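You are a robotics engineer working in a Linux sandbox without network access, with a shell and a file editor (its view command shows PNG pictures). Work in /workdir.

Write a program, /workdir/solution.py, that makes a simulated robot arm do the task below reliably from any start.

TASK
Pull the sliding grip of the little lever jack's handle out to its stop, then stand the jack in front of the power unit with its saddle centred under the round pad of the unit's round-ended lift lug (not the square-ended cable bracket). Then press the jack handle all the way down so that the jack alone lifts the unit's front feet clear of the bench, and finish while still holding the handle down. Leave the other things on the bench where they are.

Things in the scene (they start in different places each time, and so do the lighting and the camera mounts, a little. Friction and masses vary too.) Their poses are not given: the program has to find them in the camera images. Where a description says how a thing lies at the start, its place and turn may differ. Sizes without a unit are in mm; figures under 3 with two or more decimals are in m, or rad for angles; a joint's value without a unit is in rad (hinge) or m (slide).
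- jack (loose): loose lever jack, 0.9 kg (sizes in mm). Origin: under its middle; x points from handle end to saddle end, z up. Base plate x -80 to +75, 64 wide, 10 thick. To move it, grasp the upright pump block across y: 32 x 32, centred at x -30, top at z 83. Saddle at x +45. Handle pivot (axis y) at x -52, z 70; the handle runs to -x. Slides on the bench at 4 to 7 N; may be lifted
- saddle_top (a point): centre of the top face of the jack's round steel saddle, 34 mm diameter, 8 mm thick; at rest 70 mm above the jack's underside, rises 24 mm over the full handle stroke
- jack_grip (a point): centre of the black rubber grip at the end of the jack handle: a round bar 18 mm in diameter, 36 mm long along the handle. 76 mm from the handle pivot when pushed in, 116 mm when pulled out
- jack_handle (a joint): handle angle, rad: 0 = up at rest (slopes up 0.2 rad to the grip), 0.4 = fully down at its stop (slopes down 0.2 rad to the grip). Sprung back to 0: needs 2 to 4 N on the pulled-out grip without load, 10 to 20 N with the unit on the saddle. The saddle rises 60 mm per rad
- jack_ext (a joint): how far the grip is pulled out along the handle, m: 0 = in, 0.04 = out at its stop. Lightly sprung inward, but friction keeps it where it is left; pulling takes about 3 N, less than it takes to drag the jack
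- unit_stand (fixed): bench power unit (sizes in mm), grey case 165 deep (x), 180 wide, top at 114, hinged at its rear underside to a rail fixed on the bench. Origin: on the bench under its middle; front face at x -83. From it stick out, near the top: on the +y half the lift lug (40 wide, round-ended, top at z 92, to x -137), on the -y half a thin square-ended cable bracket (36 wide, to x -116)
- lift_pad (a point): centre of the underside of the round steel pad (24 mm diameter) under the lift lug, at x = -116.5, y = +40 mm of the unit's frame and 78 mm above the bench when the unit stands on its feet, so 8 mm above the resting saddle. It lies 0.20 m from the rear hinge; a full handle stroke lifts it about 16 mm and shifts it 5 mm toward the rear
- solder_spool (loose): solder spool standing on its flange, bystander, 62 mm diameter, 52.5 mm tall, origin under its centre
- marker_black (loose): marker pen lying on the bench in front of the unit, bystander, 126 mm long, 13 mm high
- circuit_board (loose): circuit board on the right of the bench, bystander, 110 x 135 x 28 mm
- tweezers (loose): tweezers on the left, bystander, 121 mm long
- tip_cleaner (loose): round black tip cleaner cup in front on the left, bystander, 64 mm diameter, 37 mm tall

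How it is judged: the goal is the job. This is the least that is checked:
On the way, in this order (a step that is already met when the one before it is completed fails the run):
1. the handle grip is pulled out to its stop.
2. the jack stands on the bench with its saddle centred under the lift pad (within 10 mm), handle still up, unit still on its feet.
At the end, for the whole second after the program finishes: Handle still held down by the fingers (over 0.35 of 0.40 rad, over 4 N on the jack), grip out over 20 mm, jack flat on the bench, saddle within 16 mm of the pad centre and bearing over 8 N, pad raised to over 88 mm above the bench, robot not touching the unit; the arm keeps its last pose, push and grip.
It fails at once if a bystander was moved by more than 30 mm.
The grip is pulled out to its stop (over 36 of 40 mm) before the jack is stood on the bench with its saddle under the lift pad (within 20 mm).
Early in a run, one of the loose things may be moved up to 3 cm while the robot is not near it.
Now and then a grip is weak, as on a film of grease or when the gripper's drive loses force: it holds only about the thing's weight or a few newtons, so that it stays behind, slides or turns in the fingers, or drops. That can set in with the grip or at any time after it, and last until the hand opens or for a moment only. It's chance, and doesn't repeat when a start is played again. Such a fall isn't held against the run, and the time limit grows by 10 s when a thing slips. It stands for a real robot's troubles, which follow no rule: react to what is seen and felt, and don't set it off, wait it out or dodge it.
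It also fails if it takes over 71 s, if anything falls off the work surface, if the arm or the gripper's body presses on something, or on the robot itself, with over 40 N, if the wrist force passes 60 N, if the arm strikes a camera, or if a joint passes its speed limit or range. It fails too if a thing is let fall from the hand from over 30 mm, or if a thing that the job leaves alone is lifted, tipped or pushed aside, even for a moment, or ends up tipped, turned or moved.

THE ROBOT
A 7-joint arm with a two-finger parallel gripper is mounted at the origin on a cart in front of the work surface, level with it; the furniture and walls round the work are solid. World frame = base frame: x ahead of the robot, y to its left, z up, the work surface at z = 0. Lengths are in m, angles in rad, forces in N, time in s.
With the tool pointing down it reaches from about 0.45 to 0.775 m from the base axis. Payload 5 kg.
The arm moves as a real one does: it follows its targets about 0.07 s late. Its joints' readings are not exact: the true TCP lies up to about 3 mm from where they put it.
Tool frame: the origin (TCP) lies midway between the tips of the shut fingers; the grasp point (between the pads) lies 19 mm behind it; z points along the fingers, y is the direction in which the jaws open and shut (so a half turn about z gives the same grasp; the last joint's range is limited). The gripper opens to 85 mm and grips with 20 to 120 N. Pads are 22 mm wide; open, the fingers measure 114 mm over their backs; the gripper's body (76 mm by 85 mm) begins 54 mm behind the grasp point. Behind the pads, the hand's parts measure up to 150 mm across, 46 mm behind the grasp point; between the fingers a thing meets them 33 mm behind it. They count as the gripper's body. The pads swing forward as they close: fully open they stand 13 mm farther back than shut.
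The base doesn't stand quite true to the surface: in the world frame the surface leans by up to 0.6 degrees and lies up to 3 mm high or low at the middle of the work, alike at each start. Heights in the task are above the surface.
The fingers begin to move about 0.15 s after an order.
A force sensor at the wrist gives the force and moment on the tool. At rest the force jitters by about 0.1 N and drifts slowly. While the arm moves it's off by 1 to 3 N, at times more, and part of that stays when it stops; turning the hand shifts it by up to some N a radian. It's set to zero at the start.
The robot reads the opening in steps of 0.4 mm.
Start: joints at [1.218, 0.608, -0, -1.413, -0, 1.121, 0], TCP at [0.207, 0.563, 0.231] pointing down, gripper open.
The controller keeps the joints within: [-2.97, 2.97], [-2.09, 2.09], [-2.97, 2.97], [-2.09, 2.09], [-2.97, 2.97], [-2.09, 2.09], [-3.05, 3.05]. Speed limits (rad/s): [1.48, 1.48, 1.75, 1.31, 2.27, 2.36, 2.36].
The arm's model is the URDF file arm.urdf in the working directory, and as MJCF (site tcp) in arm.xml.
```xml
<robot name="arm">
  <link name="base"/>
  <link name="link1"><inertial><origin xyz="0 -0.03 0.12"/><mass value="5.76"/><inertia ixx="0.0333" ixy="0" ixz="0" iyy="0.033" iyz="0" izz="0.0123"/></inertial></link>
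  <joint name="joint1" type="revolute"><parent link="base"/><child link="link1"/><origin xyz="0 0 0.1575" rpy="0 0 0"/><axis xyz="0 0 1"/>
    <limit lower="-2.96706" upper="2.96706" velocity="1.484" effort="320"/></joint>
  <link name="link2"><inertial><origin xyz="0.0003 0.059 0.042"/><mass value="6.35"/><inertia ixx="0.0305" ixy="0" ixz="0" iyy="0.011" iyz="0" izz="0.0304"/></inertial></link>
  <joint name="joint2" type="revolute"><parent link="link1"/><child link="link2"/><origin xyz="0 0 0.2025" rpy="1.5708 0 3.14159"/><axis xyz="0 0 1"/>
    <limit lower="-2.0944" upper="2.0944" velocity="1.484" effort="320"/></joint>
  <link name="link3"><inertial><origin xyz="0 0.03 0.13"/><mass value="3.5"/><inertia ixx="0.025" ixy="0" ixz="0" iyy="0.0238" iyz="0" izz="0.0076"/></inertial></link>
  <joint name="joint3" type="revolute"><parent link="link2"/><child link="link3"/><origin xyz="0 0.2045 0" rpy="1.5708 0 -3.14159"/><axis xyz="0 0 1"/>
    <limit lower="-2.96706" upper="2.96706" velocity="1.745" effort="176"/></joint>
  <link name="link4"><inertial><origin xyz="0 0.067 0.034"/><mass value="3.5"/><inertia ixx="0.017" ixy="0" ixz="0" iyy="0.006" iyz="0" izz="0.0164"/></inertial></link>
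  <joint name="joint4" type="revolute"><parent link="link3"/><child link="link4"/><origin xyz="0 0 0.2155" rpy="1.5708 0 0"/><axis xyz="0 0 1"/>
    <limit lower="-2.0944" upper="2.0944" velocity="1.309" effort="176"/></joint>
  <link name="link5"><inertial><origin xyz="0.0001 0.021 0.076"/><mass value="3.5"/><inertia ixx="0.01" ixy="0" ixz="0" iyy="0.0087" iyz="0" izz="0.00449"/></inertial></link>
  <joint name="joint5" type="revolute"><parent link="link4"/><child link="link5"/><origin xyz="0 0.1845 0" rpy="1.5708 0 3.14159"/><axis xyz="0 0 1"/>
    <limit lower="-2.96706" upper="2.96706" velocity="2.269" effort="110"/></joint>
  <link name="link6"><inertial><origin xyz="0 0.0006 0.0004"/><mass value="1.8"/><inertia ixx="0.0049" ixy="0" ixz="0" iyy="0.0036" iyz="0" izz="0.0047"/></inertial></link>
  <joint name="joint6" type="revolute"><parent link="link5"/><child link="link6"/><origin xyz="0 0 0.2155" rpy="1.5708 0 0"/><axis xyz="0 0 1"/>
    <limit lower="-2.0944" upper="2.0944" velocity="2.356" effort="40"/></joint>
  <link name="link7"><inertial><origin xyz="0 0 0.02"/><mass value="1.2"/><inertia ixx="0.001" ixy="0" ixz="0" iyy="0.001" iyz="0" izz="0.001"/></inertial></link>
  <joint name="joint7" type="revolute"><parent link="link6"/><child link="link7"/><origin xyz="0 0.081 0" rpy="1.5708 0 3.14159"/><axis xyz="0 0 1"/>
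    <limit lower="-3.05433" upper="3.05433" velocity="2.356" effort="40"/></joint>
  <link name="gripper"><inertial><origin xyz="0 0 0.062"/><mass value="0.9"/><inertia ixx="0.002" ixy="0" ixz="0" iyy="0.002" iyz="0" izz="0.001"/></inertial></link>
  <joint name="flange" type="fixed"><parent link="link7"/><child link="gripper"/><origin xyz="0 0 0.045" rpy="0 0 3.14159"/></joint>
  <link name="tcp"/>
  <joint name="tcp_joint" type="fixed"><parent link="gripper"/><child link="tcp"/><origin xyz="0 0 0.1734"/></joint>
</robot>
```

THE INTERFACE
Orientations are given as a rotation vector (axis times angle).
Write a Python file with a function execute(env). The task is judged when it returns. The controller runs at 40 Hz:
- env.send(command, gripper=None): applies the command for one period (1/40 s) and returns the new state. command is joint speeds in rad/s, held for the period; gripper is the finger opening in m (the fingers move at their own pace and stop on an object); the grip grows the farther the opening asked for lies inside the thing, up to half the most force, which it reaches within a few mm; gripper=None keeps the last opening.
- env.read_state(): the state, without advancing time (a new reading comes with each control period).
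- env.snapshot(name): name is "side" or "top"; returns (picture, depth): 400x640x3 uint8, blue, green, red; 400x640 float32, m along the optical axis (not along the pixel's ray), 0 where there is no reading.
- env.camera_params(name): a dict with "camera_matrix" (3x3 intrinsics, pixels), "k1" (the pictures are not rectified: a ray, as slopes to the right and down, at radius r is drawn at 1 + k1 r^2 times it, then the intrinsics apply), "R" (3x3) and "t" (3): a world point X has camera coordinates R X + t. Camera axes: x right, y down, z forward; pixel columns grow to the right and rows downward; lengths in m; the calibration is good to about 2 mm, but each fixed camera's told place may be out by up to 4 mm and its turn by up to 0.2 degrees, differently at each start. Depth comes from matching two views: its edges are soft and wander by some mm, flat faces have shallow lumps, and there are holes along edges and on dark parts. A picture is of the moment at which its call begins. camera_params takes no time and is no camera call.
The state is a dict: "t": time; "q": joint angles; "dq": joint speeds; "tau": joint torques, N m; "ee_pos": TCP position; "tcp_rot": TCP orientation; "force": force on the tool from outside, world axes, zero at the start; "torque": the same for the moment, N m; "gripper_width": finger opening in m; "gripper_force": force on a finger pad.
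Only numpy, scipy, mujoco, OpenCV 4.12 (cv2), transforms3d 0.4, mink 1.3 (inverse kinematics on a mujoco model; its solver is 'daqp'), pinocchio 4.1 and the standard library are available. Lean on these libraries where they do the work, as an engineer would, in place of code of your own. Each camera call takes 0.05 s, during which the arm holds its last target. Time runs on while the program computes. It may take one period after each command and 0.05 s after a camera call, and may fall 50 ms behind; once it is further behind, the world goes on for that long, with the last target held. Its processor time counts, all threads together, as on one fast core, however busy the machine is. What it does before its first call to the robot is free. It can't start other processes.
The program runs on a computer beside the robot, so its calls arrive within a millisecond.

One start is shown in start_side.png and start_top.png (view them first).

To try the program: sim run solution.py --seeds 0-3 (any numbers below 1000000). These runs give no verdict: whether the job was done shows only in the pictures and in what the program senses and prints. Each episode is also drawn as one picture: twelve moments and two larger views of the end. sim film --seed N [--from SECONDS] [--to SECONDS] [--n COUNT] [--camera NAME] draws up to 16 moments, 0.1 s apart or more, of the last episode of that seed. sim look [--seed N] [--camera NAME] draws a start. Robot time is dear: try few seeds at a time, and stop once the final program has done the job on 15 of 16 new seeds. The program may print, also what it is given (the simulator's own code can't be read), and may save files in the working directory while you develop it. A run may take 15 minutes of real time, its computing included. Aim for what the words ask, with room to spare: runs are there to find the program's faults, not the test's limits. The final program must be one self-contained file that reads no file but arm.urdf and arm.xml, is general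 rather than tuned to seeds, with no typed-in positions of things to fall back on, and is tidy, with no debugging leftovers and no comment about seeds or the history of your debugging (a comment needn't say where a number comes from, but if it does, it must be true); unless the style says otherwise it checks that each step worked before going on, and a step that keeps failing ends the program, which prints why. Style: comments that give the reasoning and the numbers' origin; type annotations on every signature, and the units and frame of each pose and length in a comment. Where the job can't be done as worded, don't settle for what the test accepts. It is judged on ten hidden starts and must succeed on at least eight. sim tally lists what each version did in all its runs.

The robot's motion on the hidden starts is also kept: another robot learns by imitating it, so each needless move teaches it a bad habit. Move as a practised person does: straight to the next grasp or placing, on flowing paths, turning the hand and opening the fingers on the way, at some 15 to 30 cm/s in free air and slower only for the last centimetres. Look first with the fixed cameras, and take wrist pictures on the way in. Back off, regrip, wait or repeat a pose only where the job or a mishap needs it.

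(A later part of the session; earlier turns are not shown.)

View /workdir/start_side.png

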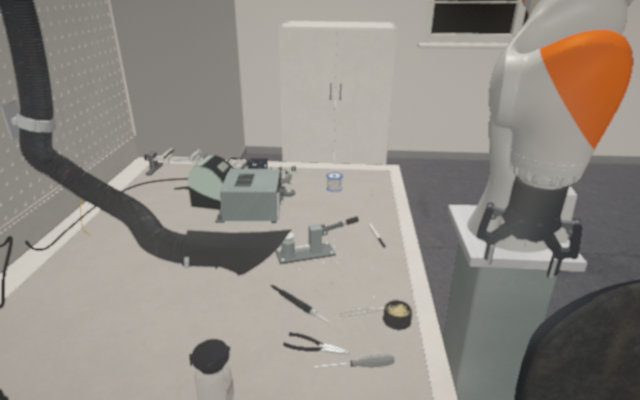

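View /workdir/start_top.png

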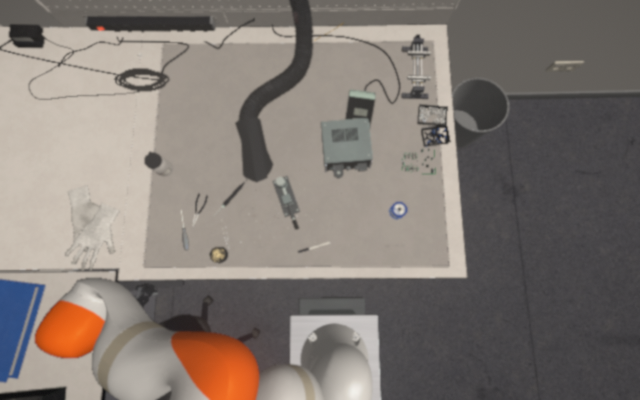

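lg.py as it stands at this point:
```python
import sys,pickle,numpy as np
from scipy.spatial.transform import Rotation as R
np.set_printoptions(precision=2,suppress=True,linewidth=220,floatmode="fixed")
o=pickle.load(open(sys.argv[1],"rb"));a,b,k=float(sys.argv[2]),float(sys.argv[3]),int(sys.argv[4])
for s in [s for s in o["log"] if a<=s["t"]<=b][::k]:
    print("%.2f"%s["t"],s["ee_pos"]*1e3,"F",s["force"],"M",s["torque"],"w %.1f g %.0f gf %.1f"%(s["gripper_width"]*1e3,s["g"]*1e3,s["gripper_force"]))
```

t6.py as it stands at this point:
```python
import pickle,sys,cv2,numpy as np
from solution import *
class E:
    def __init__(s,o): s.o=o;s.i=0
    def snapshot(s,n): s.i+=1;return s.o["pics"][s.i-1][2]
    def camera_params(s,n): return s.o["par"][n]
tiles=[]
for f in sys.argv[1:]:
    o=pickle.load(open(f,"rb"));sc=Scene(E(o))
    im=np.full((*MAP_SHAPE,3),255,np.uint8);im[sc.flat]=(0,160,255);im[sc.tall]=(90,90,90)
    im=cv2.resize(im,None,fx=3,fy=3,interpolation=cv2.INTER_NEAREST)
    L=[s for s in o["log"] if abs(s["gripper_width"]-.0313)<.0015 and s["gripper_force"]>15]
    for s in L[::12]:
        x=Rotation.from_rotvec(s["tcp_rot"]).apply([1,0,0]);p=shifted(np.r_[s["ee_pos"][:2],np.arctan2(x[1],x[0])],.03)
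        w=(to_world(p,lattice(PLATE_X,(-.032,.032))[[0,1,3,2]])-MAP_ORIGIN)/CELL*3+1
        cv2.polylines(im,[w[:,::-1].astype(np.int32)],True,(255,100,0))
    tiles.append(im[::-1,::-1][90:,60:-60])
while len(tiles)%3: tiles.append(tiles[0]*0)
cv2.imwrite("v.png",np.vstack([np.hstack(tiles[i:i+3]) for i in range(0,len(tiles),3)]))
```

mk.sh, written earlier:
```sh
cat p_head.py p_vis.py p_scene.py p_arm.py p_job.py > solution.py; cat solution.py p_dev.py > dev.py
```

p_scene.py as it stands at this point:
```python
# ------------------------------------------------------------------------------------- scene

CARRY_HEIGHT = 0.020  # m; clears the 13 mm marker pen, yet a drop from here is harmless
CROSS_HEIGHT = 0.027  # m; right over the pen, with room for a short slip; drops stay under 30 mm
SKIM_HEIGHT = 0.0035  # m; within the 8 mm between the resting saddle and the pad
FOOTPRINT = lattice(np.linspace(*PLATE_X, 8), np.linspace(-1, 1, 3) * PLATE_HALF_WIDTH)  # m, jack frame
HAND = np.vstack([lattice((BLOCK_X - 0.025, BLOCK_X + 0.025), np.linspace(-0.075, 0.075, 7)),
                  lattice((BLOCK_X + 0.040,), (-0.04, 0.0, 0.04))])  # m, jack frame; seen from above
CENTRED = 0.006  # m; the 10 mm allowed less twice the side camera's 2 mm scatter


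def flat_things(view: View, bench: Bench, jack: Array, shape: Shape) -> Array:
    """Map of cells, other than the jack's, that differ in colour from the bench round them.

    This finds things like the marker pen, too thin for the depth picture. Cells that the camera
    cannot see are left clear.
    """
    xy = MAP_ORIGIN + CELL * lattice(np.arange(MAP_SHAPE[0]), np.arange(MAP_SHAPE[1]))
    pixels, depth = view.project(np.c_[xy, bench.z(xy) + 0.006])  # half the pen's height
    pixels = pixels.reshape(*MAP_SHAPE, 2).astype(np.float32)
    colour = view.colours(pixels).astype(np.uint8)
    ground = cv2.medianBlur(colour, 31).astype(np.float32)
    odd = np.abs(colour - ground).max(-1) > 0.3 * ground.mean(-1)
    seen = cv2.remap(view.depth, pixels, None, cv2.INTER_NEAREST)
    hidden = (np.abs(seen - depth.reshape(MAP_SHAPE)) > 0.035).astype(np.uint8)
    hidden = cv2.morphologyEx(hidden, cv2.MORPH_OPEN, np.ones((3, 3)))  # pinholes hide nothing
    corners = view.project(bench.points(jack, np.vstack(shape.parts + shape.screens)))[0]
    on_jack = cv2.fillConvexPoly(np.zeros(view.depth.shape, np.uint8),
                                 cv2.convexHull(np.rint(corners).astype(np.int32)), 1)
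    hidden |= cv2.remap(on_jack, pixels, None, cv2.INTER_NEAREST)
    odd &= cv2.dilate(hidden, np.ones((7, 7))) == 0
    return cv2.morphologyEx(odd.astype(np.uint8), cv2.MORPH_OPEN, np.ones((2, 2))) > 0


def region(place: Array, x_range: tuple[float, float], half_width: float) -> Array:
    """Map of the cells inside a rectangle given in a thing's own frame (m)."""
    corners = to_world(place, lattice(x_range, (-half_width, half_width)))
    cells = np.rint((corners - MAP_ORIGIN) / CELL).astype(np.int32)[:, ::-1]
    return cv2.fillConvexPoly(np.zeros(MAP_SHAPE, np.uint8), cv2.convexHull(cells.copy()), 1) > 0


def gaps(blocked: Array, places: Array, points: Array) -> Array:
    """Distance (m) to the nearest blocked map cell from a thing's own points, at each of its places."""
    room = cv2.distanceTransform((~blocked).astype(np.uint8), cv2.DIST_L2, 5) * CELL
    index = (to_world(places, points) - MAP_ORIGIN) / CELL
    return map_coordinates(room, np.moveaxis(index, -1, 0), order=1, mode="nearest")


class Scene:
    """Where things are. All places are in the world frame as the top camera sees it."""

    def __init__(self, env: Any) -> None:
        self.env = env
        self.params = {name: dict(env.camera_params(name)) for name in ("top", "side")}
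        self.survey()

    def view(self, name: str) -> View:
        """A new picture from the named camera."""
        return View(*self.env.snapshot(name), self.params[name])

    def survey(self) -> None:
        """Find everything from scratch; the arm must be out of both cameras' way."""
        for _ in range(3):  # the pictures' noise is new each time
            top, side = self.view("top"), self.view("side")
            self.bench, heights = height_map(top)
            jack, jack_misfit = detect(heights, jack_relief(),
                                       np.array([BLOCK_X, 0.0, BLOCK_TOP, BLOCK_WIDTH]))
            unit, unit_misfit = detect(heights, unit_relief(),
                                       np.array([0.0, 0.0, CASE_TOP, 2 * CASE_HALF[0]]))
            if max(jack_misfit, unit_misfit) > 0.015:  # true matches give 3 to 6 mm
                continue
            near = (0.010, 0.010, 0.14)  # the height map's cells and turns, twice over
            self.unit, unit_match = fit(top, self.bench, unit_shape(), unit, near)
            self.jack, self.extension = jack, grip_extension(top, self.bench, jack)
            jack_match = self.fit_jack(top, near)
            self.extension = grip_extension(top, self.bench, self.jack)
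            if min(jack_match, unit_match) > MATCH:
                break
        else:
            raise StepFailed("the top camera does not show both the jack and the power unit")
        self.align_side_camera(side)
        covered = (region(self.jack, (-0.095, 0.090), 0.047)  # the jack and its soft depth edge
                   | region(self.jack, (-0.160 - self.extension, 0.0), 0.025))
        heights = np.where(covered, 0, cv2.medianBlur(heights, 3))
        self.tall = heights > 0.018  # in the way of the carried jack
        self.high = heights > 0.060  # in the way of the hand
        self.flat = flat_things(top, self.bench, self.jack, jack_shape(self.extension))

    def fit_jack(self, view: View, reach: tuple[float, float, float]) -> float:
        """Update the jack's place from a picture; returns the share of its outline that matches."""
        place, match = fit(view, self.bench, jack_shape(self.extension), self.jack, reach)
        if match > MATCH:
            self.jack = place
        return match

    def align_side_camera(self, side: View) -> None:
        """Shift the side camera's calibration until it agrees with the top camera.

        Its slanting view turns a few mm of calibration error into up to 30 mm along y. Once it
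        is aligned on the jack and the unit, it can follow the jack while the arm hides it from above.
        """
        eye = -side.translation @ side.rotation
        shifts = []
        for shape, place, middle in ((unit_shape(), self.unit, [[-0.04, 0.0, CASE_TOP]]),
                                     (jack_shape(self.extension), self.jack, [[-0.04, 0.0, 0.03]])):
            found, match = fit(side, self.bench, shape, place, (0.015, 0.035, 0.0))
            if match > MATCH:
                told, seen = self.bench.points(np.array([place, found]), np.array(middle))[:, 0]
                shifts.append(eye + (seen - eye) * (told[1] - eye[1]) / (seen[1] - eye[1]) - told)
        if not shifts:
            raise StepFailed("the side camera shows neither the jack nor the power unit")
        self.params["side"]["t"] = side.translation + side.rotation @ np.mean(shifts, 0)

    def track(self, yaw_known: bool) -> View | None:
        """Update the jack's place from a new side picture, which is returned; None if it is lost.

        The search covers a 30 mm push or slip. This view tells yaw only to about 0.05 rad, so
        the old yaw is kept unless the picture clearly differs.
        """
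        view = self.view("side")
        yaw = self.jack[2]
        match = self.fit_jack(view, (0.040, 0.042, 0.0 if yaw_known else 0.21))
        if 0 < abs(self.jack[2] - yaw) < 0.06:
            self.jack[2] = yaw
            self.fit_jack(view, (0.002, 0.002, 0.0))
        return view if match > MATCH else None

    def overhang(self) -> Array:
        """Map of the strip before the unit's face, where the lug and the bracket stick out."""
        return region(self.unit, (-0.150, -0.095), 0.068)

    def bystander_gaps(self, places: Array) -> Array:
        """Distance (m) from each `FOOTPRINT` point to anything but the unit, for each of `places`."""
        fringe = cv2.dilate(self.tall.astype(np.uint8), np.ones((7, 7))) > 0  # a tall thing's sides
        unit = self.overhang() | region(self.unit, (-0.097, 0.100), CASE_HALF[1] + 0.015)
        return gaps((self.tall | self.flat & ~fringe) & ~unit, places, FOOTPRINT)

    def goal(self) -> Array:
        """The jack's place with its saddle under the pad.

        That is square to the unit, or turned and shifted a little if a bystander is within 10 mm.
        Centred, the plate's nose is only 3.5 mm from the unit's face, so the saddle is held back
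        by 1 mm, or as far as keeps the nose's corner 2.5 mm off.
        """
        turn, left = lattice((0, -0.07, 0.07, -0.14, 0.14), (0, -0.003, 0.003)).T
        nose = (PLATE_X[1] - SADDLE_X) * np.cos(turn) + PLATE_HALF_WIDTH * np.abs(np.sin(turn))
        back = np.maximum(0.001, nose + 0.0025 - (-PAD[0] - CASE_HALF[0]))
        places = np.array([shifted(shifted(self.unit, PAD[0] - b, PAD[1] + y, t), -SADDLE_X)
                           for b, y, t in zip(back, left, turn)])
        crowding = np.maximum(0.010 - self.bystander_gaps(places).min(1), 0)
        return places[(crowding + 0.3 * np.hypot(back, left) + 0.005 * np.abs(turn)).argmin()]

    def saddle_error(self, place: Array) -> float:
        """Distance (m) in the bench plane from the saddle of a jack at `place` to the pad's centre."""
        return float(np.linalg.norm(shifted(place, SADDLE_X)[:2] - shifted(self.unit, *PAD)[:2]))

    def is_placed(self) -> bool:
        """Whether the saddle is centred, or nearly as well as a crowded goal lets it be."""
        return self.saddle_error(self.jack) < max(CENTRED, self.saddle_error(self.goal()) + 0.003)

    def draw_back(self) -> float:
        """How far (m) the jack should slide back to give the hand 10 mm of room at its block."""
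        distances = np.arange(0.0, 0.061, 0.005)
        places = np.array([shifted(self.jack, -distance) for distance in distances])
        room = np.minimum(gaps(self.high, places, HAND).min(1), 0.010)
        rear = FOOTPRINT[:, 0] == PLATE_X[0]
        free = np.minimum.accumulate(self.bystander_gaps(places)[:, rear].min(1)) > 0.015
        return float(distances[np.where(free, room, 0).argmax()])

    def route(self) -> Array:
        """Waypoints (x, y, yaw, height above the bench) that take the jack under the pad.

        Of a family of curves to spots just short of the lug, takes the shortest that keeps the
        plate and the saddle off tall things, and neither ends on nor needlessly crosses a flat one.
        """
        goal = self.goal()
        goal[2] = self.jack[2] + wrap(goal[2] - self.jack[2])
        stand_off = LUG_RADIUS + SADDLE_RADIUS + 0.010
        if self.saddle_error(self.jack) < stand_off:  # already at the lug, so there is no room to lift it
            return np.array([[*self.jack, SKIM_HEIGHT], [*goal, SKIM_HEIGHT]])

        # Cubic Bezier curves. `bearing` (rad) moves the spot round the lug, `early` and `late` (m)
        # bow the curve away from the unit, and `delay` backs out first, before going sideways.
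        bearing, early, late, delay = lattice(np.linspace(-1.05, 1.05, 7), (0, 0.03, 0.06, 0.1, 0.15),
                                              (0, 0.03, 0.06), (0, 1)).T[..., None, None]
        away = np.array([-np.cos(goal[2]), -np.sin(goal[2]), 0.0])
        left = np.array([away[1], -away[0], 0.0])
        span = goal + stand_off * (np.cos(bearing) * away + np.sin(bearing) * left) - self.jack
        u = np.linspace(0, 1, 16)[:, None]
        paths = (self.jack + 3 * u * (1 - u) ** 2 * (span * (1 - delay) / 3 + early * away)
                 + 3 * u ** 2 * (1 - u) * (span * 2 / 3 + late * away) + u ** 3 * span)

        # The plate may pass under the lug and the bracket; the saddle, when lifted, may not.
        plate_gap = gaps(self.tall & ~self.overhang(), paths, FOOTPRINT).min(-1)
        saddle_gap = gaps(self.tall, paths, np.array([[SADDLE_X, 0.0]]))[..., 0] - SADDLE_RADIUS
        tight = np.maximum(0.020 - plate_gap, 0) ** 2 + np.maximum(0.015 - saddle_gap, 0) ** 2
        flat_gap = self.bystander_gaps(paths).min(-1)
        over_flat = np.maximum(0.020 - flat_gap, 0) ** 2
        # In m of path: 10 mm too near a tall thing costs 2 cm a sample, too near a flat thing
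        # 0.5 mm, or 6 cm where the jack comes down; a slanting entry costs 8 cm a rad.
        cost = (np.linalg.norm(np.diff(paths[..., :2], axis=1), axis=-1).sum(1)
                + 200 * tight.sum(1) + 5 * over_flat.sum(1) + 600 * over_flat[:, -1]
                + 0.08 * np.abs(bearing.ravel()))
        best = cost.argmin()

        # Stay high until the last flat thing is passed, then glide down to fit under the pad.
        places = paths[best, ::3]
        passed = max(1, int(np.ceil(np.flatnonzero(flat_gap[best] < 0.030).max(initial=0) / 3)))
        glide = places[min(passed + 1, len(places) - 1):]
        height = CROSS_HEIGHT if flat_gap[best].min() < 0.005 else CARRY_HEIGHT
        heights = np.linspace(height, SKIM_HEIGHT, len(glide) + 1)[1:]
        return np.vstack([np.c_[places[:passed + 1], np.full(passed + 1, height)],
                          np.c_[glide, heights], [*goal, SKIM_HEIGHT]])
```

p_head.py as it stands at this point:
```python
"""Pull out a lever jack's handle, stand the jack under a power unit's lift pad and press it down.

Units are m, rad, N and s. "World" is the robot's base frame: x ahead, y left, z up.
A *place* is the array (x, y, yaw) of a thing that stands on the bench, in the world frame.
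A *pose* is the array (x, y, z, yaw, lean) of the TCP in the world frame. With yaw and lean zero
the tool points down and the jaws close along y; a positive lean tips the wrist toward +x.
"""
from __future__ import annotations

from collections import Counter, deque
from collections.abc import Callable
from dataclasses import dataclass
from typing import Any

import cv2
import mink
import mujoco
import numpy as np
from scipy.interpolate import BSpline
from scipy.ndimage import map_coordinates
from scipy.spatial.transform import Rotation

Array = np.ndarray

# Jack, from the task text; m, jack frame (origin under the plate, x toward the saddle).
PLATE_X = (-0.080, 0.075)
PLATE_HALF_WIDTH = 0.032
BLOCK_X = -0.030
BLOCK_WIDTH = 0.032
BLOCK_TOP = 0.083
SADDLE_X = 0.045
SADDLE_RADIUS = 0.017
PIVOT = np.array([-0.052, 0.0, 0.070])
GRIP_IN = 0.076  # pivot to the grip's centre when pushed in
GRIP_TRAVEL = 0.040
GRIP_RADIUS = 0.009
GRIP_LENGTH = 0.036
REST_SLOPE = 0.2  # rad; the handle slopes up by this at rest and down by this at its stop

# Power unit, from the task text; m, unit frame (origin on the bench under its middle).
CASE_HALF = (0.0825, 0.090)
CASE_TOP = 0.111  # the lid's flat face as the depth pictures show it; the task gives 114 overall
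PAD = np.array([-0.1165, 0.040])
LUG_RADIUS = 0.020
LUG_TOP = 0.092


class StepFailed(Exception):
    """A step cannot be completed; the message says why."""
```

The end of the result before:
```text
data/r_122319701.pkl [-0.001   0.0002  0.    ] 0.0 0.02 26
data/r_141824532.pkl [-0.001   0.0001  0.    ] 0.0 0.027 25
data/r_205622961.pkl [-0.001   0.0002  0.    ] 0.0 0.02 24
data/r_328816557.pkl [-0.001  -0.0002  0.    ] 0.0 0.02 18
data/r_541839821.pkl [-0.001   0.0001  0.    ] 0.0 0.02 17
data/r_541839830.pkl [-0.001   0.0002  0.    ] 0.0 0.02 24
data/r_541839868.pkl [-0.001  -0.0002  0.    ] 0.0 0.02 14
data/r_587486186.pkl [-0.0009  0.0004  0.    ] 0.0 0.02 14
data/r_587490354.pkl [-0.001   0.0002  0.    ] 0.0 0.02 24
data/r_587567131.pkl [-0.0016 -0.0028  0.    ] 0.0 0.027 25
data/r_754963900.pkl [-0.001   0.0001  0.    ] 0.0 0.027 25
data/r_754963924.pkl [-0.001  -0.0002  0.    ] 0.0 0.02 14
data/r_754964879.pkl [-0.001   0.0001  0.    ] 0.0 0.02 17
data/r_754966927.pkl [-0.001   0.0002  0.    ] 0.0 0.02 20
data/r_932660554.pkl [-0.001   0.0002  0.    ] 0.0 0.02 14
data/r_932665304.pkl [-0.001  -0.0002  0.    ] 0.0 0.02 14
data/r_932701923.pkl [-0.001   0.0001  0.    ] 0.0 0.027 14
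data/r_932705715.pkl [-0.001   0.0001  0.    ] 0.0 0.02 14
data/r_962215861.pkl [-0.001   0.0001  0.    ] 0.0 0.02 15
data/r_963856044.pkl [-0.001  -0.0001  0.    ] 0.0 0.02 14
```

```bash
cd /workdir; python3 - <<'E'
s=open("p_scene.py").read()
s=s.replace('''    index = (to_world(places, points) - MAP_ORIGIN) / CELL
    return map_coordinates(room, np.moveaxis(index, -1, 0), order=1, mode="nearest")
''','''    index = ((to_world(places, points) - MAP_ORIGIN) / CELL).astype(np.float32)
    row, column = index.reshape(-1, len(points), 2).transpose(2, 0, 1)
    found = cv2.remap(room, column, row, cv2.INTER_LINEAR, borderMode=cv2.BORDER_REPLICATE)
    return found.reshape(index.shape[:-1])
''').replace("np.linspace(*PLATE_X, 8)","np.linspace(*PLATE_X, 11)")
open("p_scene.py","w").write(s)
s=open("p_head.py").read().replace("from scipy.ndimage import map_coordinates\n","");open("p_head.py","w").write(s)
E
sh mk.sh; OMP_NUM_THREADS=1 python3 - <<'E'
import pickle,glob,time,numpy as np
exec(open("t6.py").read().split("tiles=[]")[0])
np.set_printoptions(precision=1,suppress=True,linewidth=200)
o=pickle.load(open("data/r_587567131.pkl","rb"));sc=Scene(E(o))
for k in range(3):
    t=time.process_time();r=sc.route();print(time.process_time()-t)
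print((sc.goal()-shifted(sc.unit,PAD[0]-SADDLE_X,PAD[1]))*1e3)
for t in (0,.07,.14):
  for y in (0,-.003):
    print(t,y,sc.bystander_gaps(shifted(shifted(sc.unit,PAD[0]-.001,PAD[1]+y,t),-SADDLE_X))[2::3]*1e3)
print(r*1e3)
E
```

```text
0.027129691999999928
0.022715650000000087
0.024145395999999986
[ -4.   -8.7 140. ]
0 0 [74.3 59.8 45.  30.6 18.8  7.7  2.9  1.9  1.6 14.  29. ]
0 -0.003 [75.5 60.8 46.2 31.9 20.1 10.   5.4  3.3  4.5 14.8 29.9]
0.07 0 [79.6 64.6 49.5 35.2 22.5 11.7  6.   0.3  1.2 11.6 26.2]
0.07 -0.003 [80.8 65.7 50.7 37.3 24.3 13.8  7.7  2.5  4.2 12.1 27. ]
0.14 0 [84.2 68.9 53.6 40.3 26.8 15.5  8.2  2.3  2.5  9.4 23.1]
0.14 -0.003 [85.4 70.1 54.8 42.5 28.8 18.  10.8  4.8  5.1  9.7 24.3]
[[ 613.4 -170.5 -320.2   27. ]
 [ 520.6 -102.6 -266.4   27. ]
 [ 472.4  -37.  -212.7   27. ]
 [ 455.8   27.  -159.    27. ]
 [ 457.9   90.  -105.2   27. ]
 [ 465.8  152.7  -51.5   27. ]
 [ 465.8  152.7  -51.5    3.5]
 [ 510.7  166.6  -51.5    3.5]]
```

```bash
cd /workdir; python3 - <<'E'
s=open("p_scene.py").read()
s=s.replace("(0, -0.003, 0.003)).T","(0, -0.0025, 0.0025, -0.005, 0.005)).T")
s=s.replace("        return places[(crowding + 0.3 * np.hypot(back, left) + 0.005 * np.abs(turn)).argmin()]",
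"""        off_centre = np.hypot(back, left)
        cost = crowding + 0.3 * off_centre + 0.015 * np.abs(turn)  # only a clear gain is worth it
        return places[np.where(off_centre < CENTRED - 0.0005, cost, np.inf).argmin()]""")
open("p_scene.py","w").write(s)
E
sh mk.sh
cp dev.py dev4.py; cat >> dev4.py <<'E'
# injected faults: first pull with a loose grip; the side camera loses the jack once after placing
_st={"pull":0,"lost":0}
_g=Arm.grasp
def _g2(s,w):
    r=_g(s,w)
    if w<.02 and not _st["pull"]: _st["pull"]=1; s.opening=.0195; s.hold(lambda:False,.3)
    return r
Arm.grasp=_g2
_t=Scene.track
def _t2(s,k):
    if not _st["lost"] and s.saddle_error(s.jack)<.01: _st["lost"]=1; return None
    return _t(s,k)
Scene.track=_t2
E
(sim run dev.py --seeds 113; sim run dev.py --seeds 111; sim run dev.py --seeds 12;  sim run dev4.py --seeds 130; sim run dev4.py --seeds 125) | grep -v drawn
```

```text
seed 113: ran (17.25 s)
  peaks (forces smoothed over 0.04 s; joint_speed as a share of its limit): {'wrist_N': 24.08, 'joint_speed': 0.57}
  printed:
    data/r_68667424.pkl
      draw_back 0.060 gap 0.000 goal [-0.001  -0.0002  0.    ]
      draw_back 0.015 gap 0.001 goal [-0.001  -0.0002  0.    ]
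      ext 39.0
    Done at 13.4 s: saddle 2.9 mm off centre; 18 N lifted the unit over 32 mm of the grip's travel; holding with 23 N.
      TRUTH saddle-pad [-1.6  2.  -1.3] believed [-2.2 -1.9 -0. ] m 0.71 ext 37.0
1 run
seed 111: ran (19.38 s, 0.13 s of it while the program computed)
  peaks (forces smoothed over 0.04 s; joint_speed as a share of its limit): {'wrist_N': 22.27, 'joint_speed': 0.51}
  printed:
    data/r_118303680.pkl
      draw_back 0.040 gap 0.000 goal [-0.001   0.0001  0.    ]
      draw_back 0.000 gap 0.037 goal [-0.001   0.0001  0.    ]
    6.1 s, pulling the grip out: the grip is only 5 mm out
      draw_back 0.000 gap 0.067 goal [-0.001   0.0001  0.    ]
      draw_back 0.000 gap 0.068 goal [-0.001   0.0001  0.    ]
      ext 41.0
    Done at 15.6 s: saddle 0.8 mm off centre; 16 N lifted the unit over 32 mm of the grip's travel; holding with 21 N.
      TRUTH saddle-pad [-0.5  1.7 19.1] believed [-0.6  0.6 -0. ] m 0.81 ext 39.0
1 run
seed 12: ran (17.57 s, 0.07 s of it while the program computed)
  peaks (forces smoothed over 0.04 s; joint_speed as a share of its limit): {'wrist_N': 22.62, 'joint_speed': 0.49}
  printed:
    data/r_165889308.pkl
      draw_back 0.000 gap 0.108 goal [-0.0019 -0.0047  0.    ]
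      draw_back 0.000 gap 0.106 goal [-0.0019 -0.0047  0.    ]
      ext 40.0
    Done at 14.1 s: saddle 6.9 mm off centre; 17 N lifted the unit over 33 mm of the grip's travel; holding with 22 N.
      TRUTH saddle-pad [-4.8 -3.2 -4.7] believed [-5.1 -4.7  0. ] m 0.73 ext 38.0
1 run
seed 130: stopped at 9.14 s: the program stopped with an error, or used up its computing time (9.14 s, 0.19 s of it while the program computed)
  peaks (forces smoothed over 0.04 s; joint_speed as a share of its limit): {'wrist_N': 11.21, 'joint_speed': 0.36}
  printed:
    Traceback (most recent call last):
      File "/workdir/dev4.py", line 1123, in execute
        try: _ex(e)
             ~~~^^^
      File "/workdir/dev4.py", line 1102, in execute
        Job(env).run()
        ~~~~~~~~~~~~^^
      File "/workdir/dev4.py", line 1135, in _run2
        _run(s)
        ~~~~^^^
      File "/workdir/dev4.py", line 783, in run
        trouble = step()
      File "/workdir/dev4.py", line 955, in place_jack
        view = scene.track(yaw_known=True)
    TypeError: _t2() got an unexpected keyword argument 'yaw_known'
    data/r_204002828.pkl
      draw_back 0.000 gap 0.023 goal [-0.001  0.     0.   ]
      draw_back 0.000 gap 0.024 goal [-0.001  0.     0.   ]
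    5.4 s, pulling the grip out: the grip is only 3 mm out
      draw_back 0.000 gap 0.024 goal [-0.001  0.     0.   ]
      draw_back 0.000 gap 0.029 goal [-0.001  0.     0.   ]
      ext 37.5
1 run
seed 125: stopped at 10.32 s: the program stopped with an error, or used up its computing time (10.32 s)
  peaks (forces smoothed over 0.04 s; joint_speed as a share of its limit): {'wrist_N': 8.98, 'joint_speed': 0.43}
  printed:
    Traceback (most recent call last):
      File "/workdir/dev4.py", line 1123, in execute
        try: _ex(e)
             ~~~^^^
      File "/workdir/dev4.py", line 1102, in execute
        Job(env).run()
        ~~~~~~~~~~~~^^
      File "/workdir/dev4.py", line 1135, in _run2
        _run(s)
        ~~~~^^^
      File "/workdir/dev4.py", line 783, in run
        trouble = step()
      File "/workdir/dev4.py", line 955, in place_jack
        view = scene.track(yaw_known=True)
    TypeError: _t2() got an unexpected keyword argument 'yaw_known'
    data/r_232696789.pkl
      draw_back 0.000 gap 0.113 goal [-0.001   0.0001  0.    ]
      draw_back 0.000 gap 0.112 goal [-0.001   0.0001  0.    ]
    6.6 s, pulling the grip out: the grip is only 5 mm out
      draw_back 0.000 gap 0.112 goal [-0.001   0.0001  0.    ]
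      draw_back 0.000 gap 0.112 goal [-0.001   0.0001  0.    ]
      ext 43.0
1 run
```

```bash
cd /workdir; wc -l p_*.py solution.py; grep -c "^class " solution.py; sed -i 's/def _t2(s,k)/def _t2(s,yaw_known)/; s/return _t(s,k)/return _t(s,yaw_known)/; s/_st={"pull":0/_st={"pull":1/' dev4.py; sim run dev4.py --seeds 125 | grep -v drawn; echo 111; python3 lg.py data/r_118303680.pkl 2.8 5 4; echo 113; python3 lg.py data/r_68667424.pkl 4 8.4 4; echo 12; python3 lg.py data/r_165889308.pkl 8.4 11 4; python3 t6.py data/r_68667424.pkl data/r_118303680.pkl data/r_165889308.pkl
```

View /workdir/v.png

```text
   182 p_arm.py
    44 p_dev.py
    50 p_head.py
   358 p_job.py
   219 p_scene.py
   295 p_vis.py
  1104 solution.py
  2252 total
7
seed 125: ran (26.87 s, 0.14 s of it while the program computed)
  peaks (forces smoothed over 0.04 s; joint_speed as a share of its limit): {'wrist_N': 41.8, 'joint_speed': 0.49}
  printed:
    data/r_271924100.pkl
      draw_back 0.000 gap 0.113 goal [-0.001   0.0001  0.    ]
      draw_back 0.000 gap 0.114 goal [-0.001   0.0001  0.    ]
      ext 42.0
    9.7 s, standing the jack under the pad: the jack shifted in the fingers
    11.0 s, standing the jack under the pad: the jack's weight left the fingers
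    14.4 s: lost sight of the jack; withdrawing to look
      ext 35.5
      ext 37.0
    BIG 23.0167 [0.4466 0.0762 0.0529] [-4.0224 -1.8707 39.8178]
    BIG 23.0417 [0.4466 0.0762 0.0527] [-4.4128 -1.9702 40.2535]
    BIG 23.0667 [0.4466 0.0762 0.0525] [-4.7316 -1.9699 41.3822]
    BIG 23.0917 [0.4466 0.0762 0.0523] [-5.0791 -2.2015 42.1711]
    BIG 23.1167 [0.4466 0.0762 0.0522] [-4.3969 -2.0384 41.7236]
    Done at 23.1 s: saddle 4.2 mm off centre; 13 N lifted the unit over 31 mm of the grip's travel; holding with 42 N.
    BIG 23.1417 [0.4464 0.0761 0.0523] [-4.882  -1.6632 39.7248]
      TRUTH saddle-pad [-2.3 -0.5  3.7] believed [-4.2 -0.3  2.9] m 0.76 ext 38.0
1 run
111
2.81 [514.30 212.47  86.97] F [-1.84 -0.87 -1.08] M [-0.05 -0.22 -0.00] w 49.9 g 50 gf 0.0
2.91 [512.89 213.07  78.62] F [-1.88 -1.32  0.12] M [-0.05 -0.25 -0.01] w 49.9 g 50 gf 0.0
3.01 [511.50 213.48  72.11] F [-1.91 -1.14 -1.75] M [-0.05 -0.22 -0.01] w 49.9 g 50 gf 0.0
3.16 [511.37 213.56  70.83] F [-1.56 -1.46  0.11] M [-0.04 -0.24  0.00] w 49.9 g 0 gf 0.0
3.26 [511.39 213.55  70.86] F [-1.46 -1.45 -0.17] M [-0.05 -0.24 -0.00] w 44.2 g 0 gf 0.0
3.36 [511.41 213.55  70.87] F [-1.38 -1.53  0.05] M [-0.05 -0.23  0.00] w 29.2 g 0 gf 0.0
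3.46 [511.42 213.85  70.99] F [-2.56  1.85  5.17] M [0.70 0.14 0.04] w 15.0 g 0 gf 61.0
3.56 [511.31 213.89  71.07] F [1.47 0.11 4.41] M [ 0.40 -0.64  0.03] w 15.0 g 0 gf 58.0
3.66 [507.96 214.76  71.66] F [ 3.12 -3.16 -5.22] M [-0.23 -1.13  0.02] w 15.0 g 0 gf 58.2
3.76 [498.74 217.83  73.18] F [ 1.04 -2.76 -4.84] M [-0.21 -0.86 -0.03] w 15.0 g 0 gf 58.1
3.86 [489.34 221.11  74.70] F [ 1.26 -2.49 -5.52] M [-0.22 -0.81 -0.02] w 15.0 g 0 gf 58.2
3.96 [479.93 224.33  75.91] F [ 0.53 -1.91 -6.34] M [-0.21 -0.79 -0.01] w 15.0 g 0 gf 58.2
4.06 [470.48 227.60  76.85] F [ 0.40 -2.05 -6.36] M [-0.22 -0.76 -0.03] w 15.0 g 0 gf 58.2
4.16 [461.03 230.86  77.54] F [ 0.44 -1.72 -6.97] M [-0.21 -0.74 -0.01] w 15.0 g 0 gf 58.2
4.26 [451.58 234.09  77.97] F [-0.15 -2.65 -6.32] M [-0.20 -0.72 -0.02] w 15.0 g 0 gf 58.2
4.36 [442.56 237.20  78.16] F [-1.81 -3.02 -6.21] M [-0.15 -0.53 -0.02] w 15.0 g 0 gf 58.2
4.46 [438.95 238.53  78.25] F [-0.18 -1.24 -5.92] M [-0.16 -0.64 -0.02] w 15.0 g 64 gf 58.2
4.56 [438.81 238.50  78.22] F [-0.26 -1.55 -5.32] M [-0.08 -0.58  0.02] w 15.0 g 64 gf 58.2
4.71 [438.88 238.51  78.33] F [-1.65 -1.83  0.49] M [-0.05 -0.21 -0.01] w 35.7 g 64 gf 0.0
4.81 [440.96 237.83  77.63] F [-2.92 -1.40 -0.00] M [-0.02 -0.17 -0.00] w 50.7 g 64 gf 0.0
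4.91 [450.01 234.76  74.66] F [-3.55 -1.04  1.29] M [-0.01 -0.15 -0.01] w 63.7 g 64 gf 0.0
113
4.00 [ 541.54 -121.52   69.45] F [ 2.34 -1.94 -0.58] M [-0.02 -0.30  0.08] w 49.9 g 50 gf 0.0
4.15 [ 542.65 -122.03   69.40] F [ 0.60 -1.68 -0.32] M [ 0.00 -0.22  0.06] w 49.9 g 0 gf 0.0
4.25 [ 542.70 -122.00   69.47] F [ 0.57 -1.62 -0.29] M [ 0.00 -0.23  0.06] w 44.2 g 0 gf 0.0
4.35 [ 542.68 -121.99   69.46] F [ 0.65 -1.51 -0.41] M [-0.04 -0.22  0.04] w 29.2 g 0 gf 0.1
4.45 [ 542.55 -122.28   69.51] F [-1.64 -7.46  3.50] M [-1.24  0.27 -0.26] w 16.1 g 0 gf 58.0
4.55 [ 542.53 -122.40   69.60] F [ 2.98 -6.73  2.16] M [-1.08 -0.57 -0.23] w 16.1 g 0 gf 58.3
4.65 [ 538.82 -122.05   70.37] F [ 4.02 -5.73  2.31] M [-0.98 -0.74 -0.24] w 16.1 g 0 gf 58.3
4.75 [ 529.49 -121.17   71.90] F [ 4.18 -5.18  1.99] M [-0.77 -0.76 -0.16] w 16.1 g 0 gf 58.2
4.85 [ 519.60 -120.21   73.25] F [ 4.63 -3.87  3.30] M [-0.62 -0.85 -0.14] w 16.1 g 0 gf 58.2
4.95 [ 509.76 -119.32   74.31] F [ 5.76 -4.00  1.79] M [-0.53 -0.95 -0.10] w 16.1 g 0 gf 58.1
5.05 [ 500.19 -118.44   75.14] F [ 5.05 -3.29 -0.10] M [-0.35 -1.23 -0.02] w 15.7 g 0 gf 58.5
5.15 [ 490.19 -117.46   75.74] F [ 7.40 -1.85  2.10] M [-0.16 -1.71  0.15] w 15.7 g 0 gf 58.5
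5.25 [ 480.23 -116.60   76.21] F [ 7.89 -2.06  2.22] M [-0.22 -1.64  0.14] w 15.7 g 0 gf 58.5
5.35 [ 470.25 -115.73   76.49] F [ 6.53 -2.09  0.83] M [-0.23 -1.60  0.15] w 15.7 g 0 gf 58.5
5.45 [ 460.31 -114.86   76.67] F [ 7.29 -2.10  1.04] M [-0.21 -1.59  0.13] w 15.7 g 0 gf 58.5
5.55 [ 451.20 -114.09   76.76] F [ 5.25 -1.63  1.41] M [-0.20 -1.36  0.13] w 15.7 g 0 gf 58.5
5.65 [ 448.50 -113.84   76.81] F [ 7.19 -1.99  1.17] M [-0.23 -1.54  0.15] w 15.7 g 64 gf 58.5
5.75 [ 448.34 -113.80   76.76] F [ 0.60 -1.19  0.43] M [ 0.02 -0.17  0.08] w 18.4 g 64 gf 0.0
5.90 [ 447.89 -113.73   76.56] F [ 0.56 -1.46  0.34] M [-0.01 -0.19  0.08] w 40.3 g 64 gf 0.0
6.00 [ 451.80 -114.09   75.71] F [-0.22 -1.41  0.91] M [-0.00 -0.13  0.07] w 55.3 g 64 gf 0.0
6.10 [ 463.85 -115.14   72.89] F [ 0.08 -1.96  0.95] M [-0.02 -0.11  0.06] w 64.1 g 64 gf 0.0
6.20 [ 483.10 -116.82   68.59] F [-0.59 -2.23  0.46] M [-0.02 -0.17  0.02] w 64.1 g 64 gf 0.0
6.30 [ 503.74 -118.63   63.88] F [ 0.25 -2.32  1.02] M [-0.01 -0.13  0.07] w 64.1 g 64 gf 0.0
6.40 [ 524.37 -120.44   59.19] F [ 0.93 -1.96 -0.34] M [-0.02 -0.10  0.08] w 64.1 g 64 gf 0.0
6.50 [ 544.97 -122.20   54.47] F [-1.22 -0.17 -0.63] M [ 0.01 -0.07  0.04] w 64.1 g 64 gf 0.0
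6.60 [ 564.11 -123.91   50.08] F [ 3.46 -2.18 -0.56] M [-0.03 -0.12  0.05] w 64.1 g 64 gf 0.0
6.70 [ 576.31 -124.95   47.34] F [ 2.08 -1.63 -0.15] M [-0.02 -0.07  0.05] w 64.1 g 64 gf 0.0
6.80 [ 584.05 -125.64   45.58] F [ 1.48 -1.51  0.01] M [-0.02 -0.03  0.05] w 64.1 g 64 gf 0.0
6.95 [ 589.95 -126.12   44.18] F [ 0.28 -1.55 -0.06] M [-0.01 -0.02  0.01] w 64.1 g 0 gf 0.0
7.05 [ 590.03 -126.15   44.19] F [ 0.20 -1.86  0.27] M [-0.01 -0.00  0.03] w 64.1 g 0 gf 0.0
7.15 [ 590.04 -126.15   44.22] F [ 0.28 -1.68 -0.02] M [-0.00 -0.01  0.02] w 54.5 g 0 gf 0.0
7.25 [ 590.06 -126.16   44.24] F [ 0.27 -1.77  0.01] M [-0.01  0.01  0.04] w 39.6 g 0 gf 0.0
7.35 [ 590.17 -126.63   44.40] F [ 0.46 -7.24  4.24] M [-1.07  0.09  0.22] w 31.5 g 0 gf 59.9
7.50 [ 589.95 -126.41   44.72] F [  0.99  -1.44 -10.88] M [0.05 0.15 0.07] w 31.5 g 0 gf 59.8
7.60 [ 588.41 -125.95   50.21] F [  3.62  -1.63 -11.91] M [-0.03 -0.06  0.05] w 31.5 g 0 gf 59.8
7.70 [ 580.64 -125.19   60.51] F [ 5.16 -3.05 -7.08] M [-0.02 -0.30  0.05] w 31.5 g 0 gf 59.9
7.80 [ 561.60 -123.10   63.99] F [ 2.19 -2.33 -8.49] M [-0.12  0.12  0.06] w 31.5 g 0 gf 59.9
7.90 [ 540.39 -117.19   64.01] F [ -0.02  -3.69 -10.51] M [-0.19  0.25  0.04] w 31.5 g 0 gf 59.8
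8.00 [ 522.69 -105.21   64.09] F [ 0.33 -3.77 -9.99] M [-0.12  0.29  0.03] w 31.5 g 0 gf 59.8
8.10 [509.20 -88.62  64.19] F [-0.66 -1.86 -8.67] M [-0.08  0.28  0.03] w 31.5 g 0 gf 59.8
8.20 [499.65 -69.71  64.19] F [-1.24 -1.40 -8.63] M [-0.04  0.23  0.08] w 31.5 g 0 gf 59.9
8.30 [493.13 -50.56  63.10] F [-0.61  1.13 -9.05] M [0.23 0.27 0.03] w 31.5 g 0 gf 59.8
8.40 [489.58 -36.82  61.31] F [ 1.23 -0.27 -8.46] M [0.10 0.19 0.05] w 31.5 g 0 gf 59.9
12
8.42 [435.89 151.43  72.25] F [ 0.16  3.98 -8.18] M [0.32 0.18 0.03] w 31.1 g 0 gf 59.9
8.52 [435.68 159.14  70.47] F [-0.05  1.90 -9.35] M [0.11 0.20 0.02] w 31.1 g 0 gf 60.0
8.62 [435.56 162.78  68.63] F [-0.39  1.53 -9.19] M [0.06 0.16 0.04] w 31.1 g 0 gf 60.0
8.72 [435.50 164.87  66.82] F [ 0.12  1.57 -9.25] M [0.03 0.19 0.01] w 31.1 g 0 gf 60.0
8.82 [435.50 166.12  65.05] F [ 0.14  1.68 -8.64] M [0.03 0.19 0.02] w 31.1 g 0 gf 60.0
8.92 [435.51 166.74  63.25] F [-0.24  1.07 -8.68] M [0.02 0.18 0.02] w 31.1 g 0 gf 60.0
9.02 [435.50 166.93  61.41] F [ 0.33  1.25 -8.51] M [0.02 0.19 0.01] w 31.1 g 0 gf 60.0
9.12 [435.85 166.98  59.62] F [ 0.16  0.87 -8.72] M [-0.00  0.20  0.01] w 31.1 g 0 gf 60.0
9.22 [436.90 167.16  57.80] F [-0.29  0.86 -8.67] M [0.02 0.21 0.00] w 31.1 g 0 gf 60.0
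9.32 [438.89 167.44  56.00] F [-0.25  0.90 -8.75] M [0.00 0.22 0.01] w 31.1 g 0 gf 60.0
9.42 [442.38 168.04  54.23] F [-1.36  1.00 -8.81] M [-0.02  0.26  0.02] w 31.1 g 0 gf 60.0
9.52 [448.28 168.97  52.39] F [-0.90  0.90 -9.02] M [-0.03  0.36  0.01] w 31.1 g 0 gf 60.0
9.62 [459.28 170.72  50.68] F [ 1.55  1.16 -9.04] M [-0.00  0.17  0.02] w 31.1 g 0 gf 59.9
9.72 [469.73 172.42  50.01] F [ 2.83  1.11 -9.31] M [ 0.04 -0.08  0.02] w 31.1 g 0 gf 59.9
9.82 [474.13 173.06  49.78] F [ 0.04  1.28 -9.12] M [0.00 0.19 0.03] w 31.1 g 0 gf 59.9
9.92 [478.01 173.71  49.69] F [-0.48  0.80 -8.89] M [0.01 0.17 0.03] w 31.1 g 0 gf 59.9
10.02 [481.41 174.24  49.72] F [ 0.78  1.34 -8.63] M [-0.01  0.04  0.04] w 31.1 g 0 gf 59.9
10.12 [481.97 174.34  49.37] F [ 0.29  1.05 -9.44] M [-0.00  0.17  0.03] w 31.1 g 0 gf 59.9
10.22 [481.88 174.33  48.76] F [ 0.33  1.36 -9.33] M [-0.02  0.19  0.02] w 31.1 g 0 gf 59.9
10.32 [481.87 174.34  47.85] F [ 0.81  1.24 -9.16] M [-0.01  0.20  0.01] w 31.1 g 0 gf 59.9
10.42 [481.87 174.35  46.94] F [ 0.06  1.19 -8.78] M [0.00 0.18 0.01] w 31.1 g 0 gf 59.9
10.52 [481.79 174.29  46.15] F [-6.21 -2.94 13.07] M [-0.50  1.16  0.06] w 31.5 g 0 gf 62.6
10.62 [481.82 174.32  46.24] F [-4.19 -0.74  2.54] M [-0.23  0.83  0.05] w 31.5 g 50 gf 61.1
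10.72 [482.05 174.38  46.25] F [0.05 0.79 0.51] M [-0.03 -0.01  0.02] w 37.2 g 50 gf 0.0
10.87 [482.07 174.40  47.53] F [ 0.12  1.25 -1.52] M [-0.04 -0.01  0.01] w 49.9 g 50 gf 0.0
10.97 [481.55 174.47  55.78] F [ 0.96  1.93 -1.35] M [-0.08 -0.03  0.03] w 49.9 g 50 gf 0.0
```

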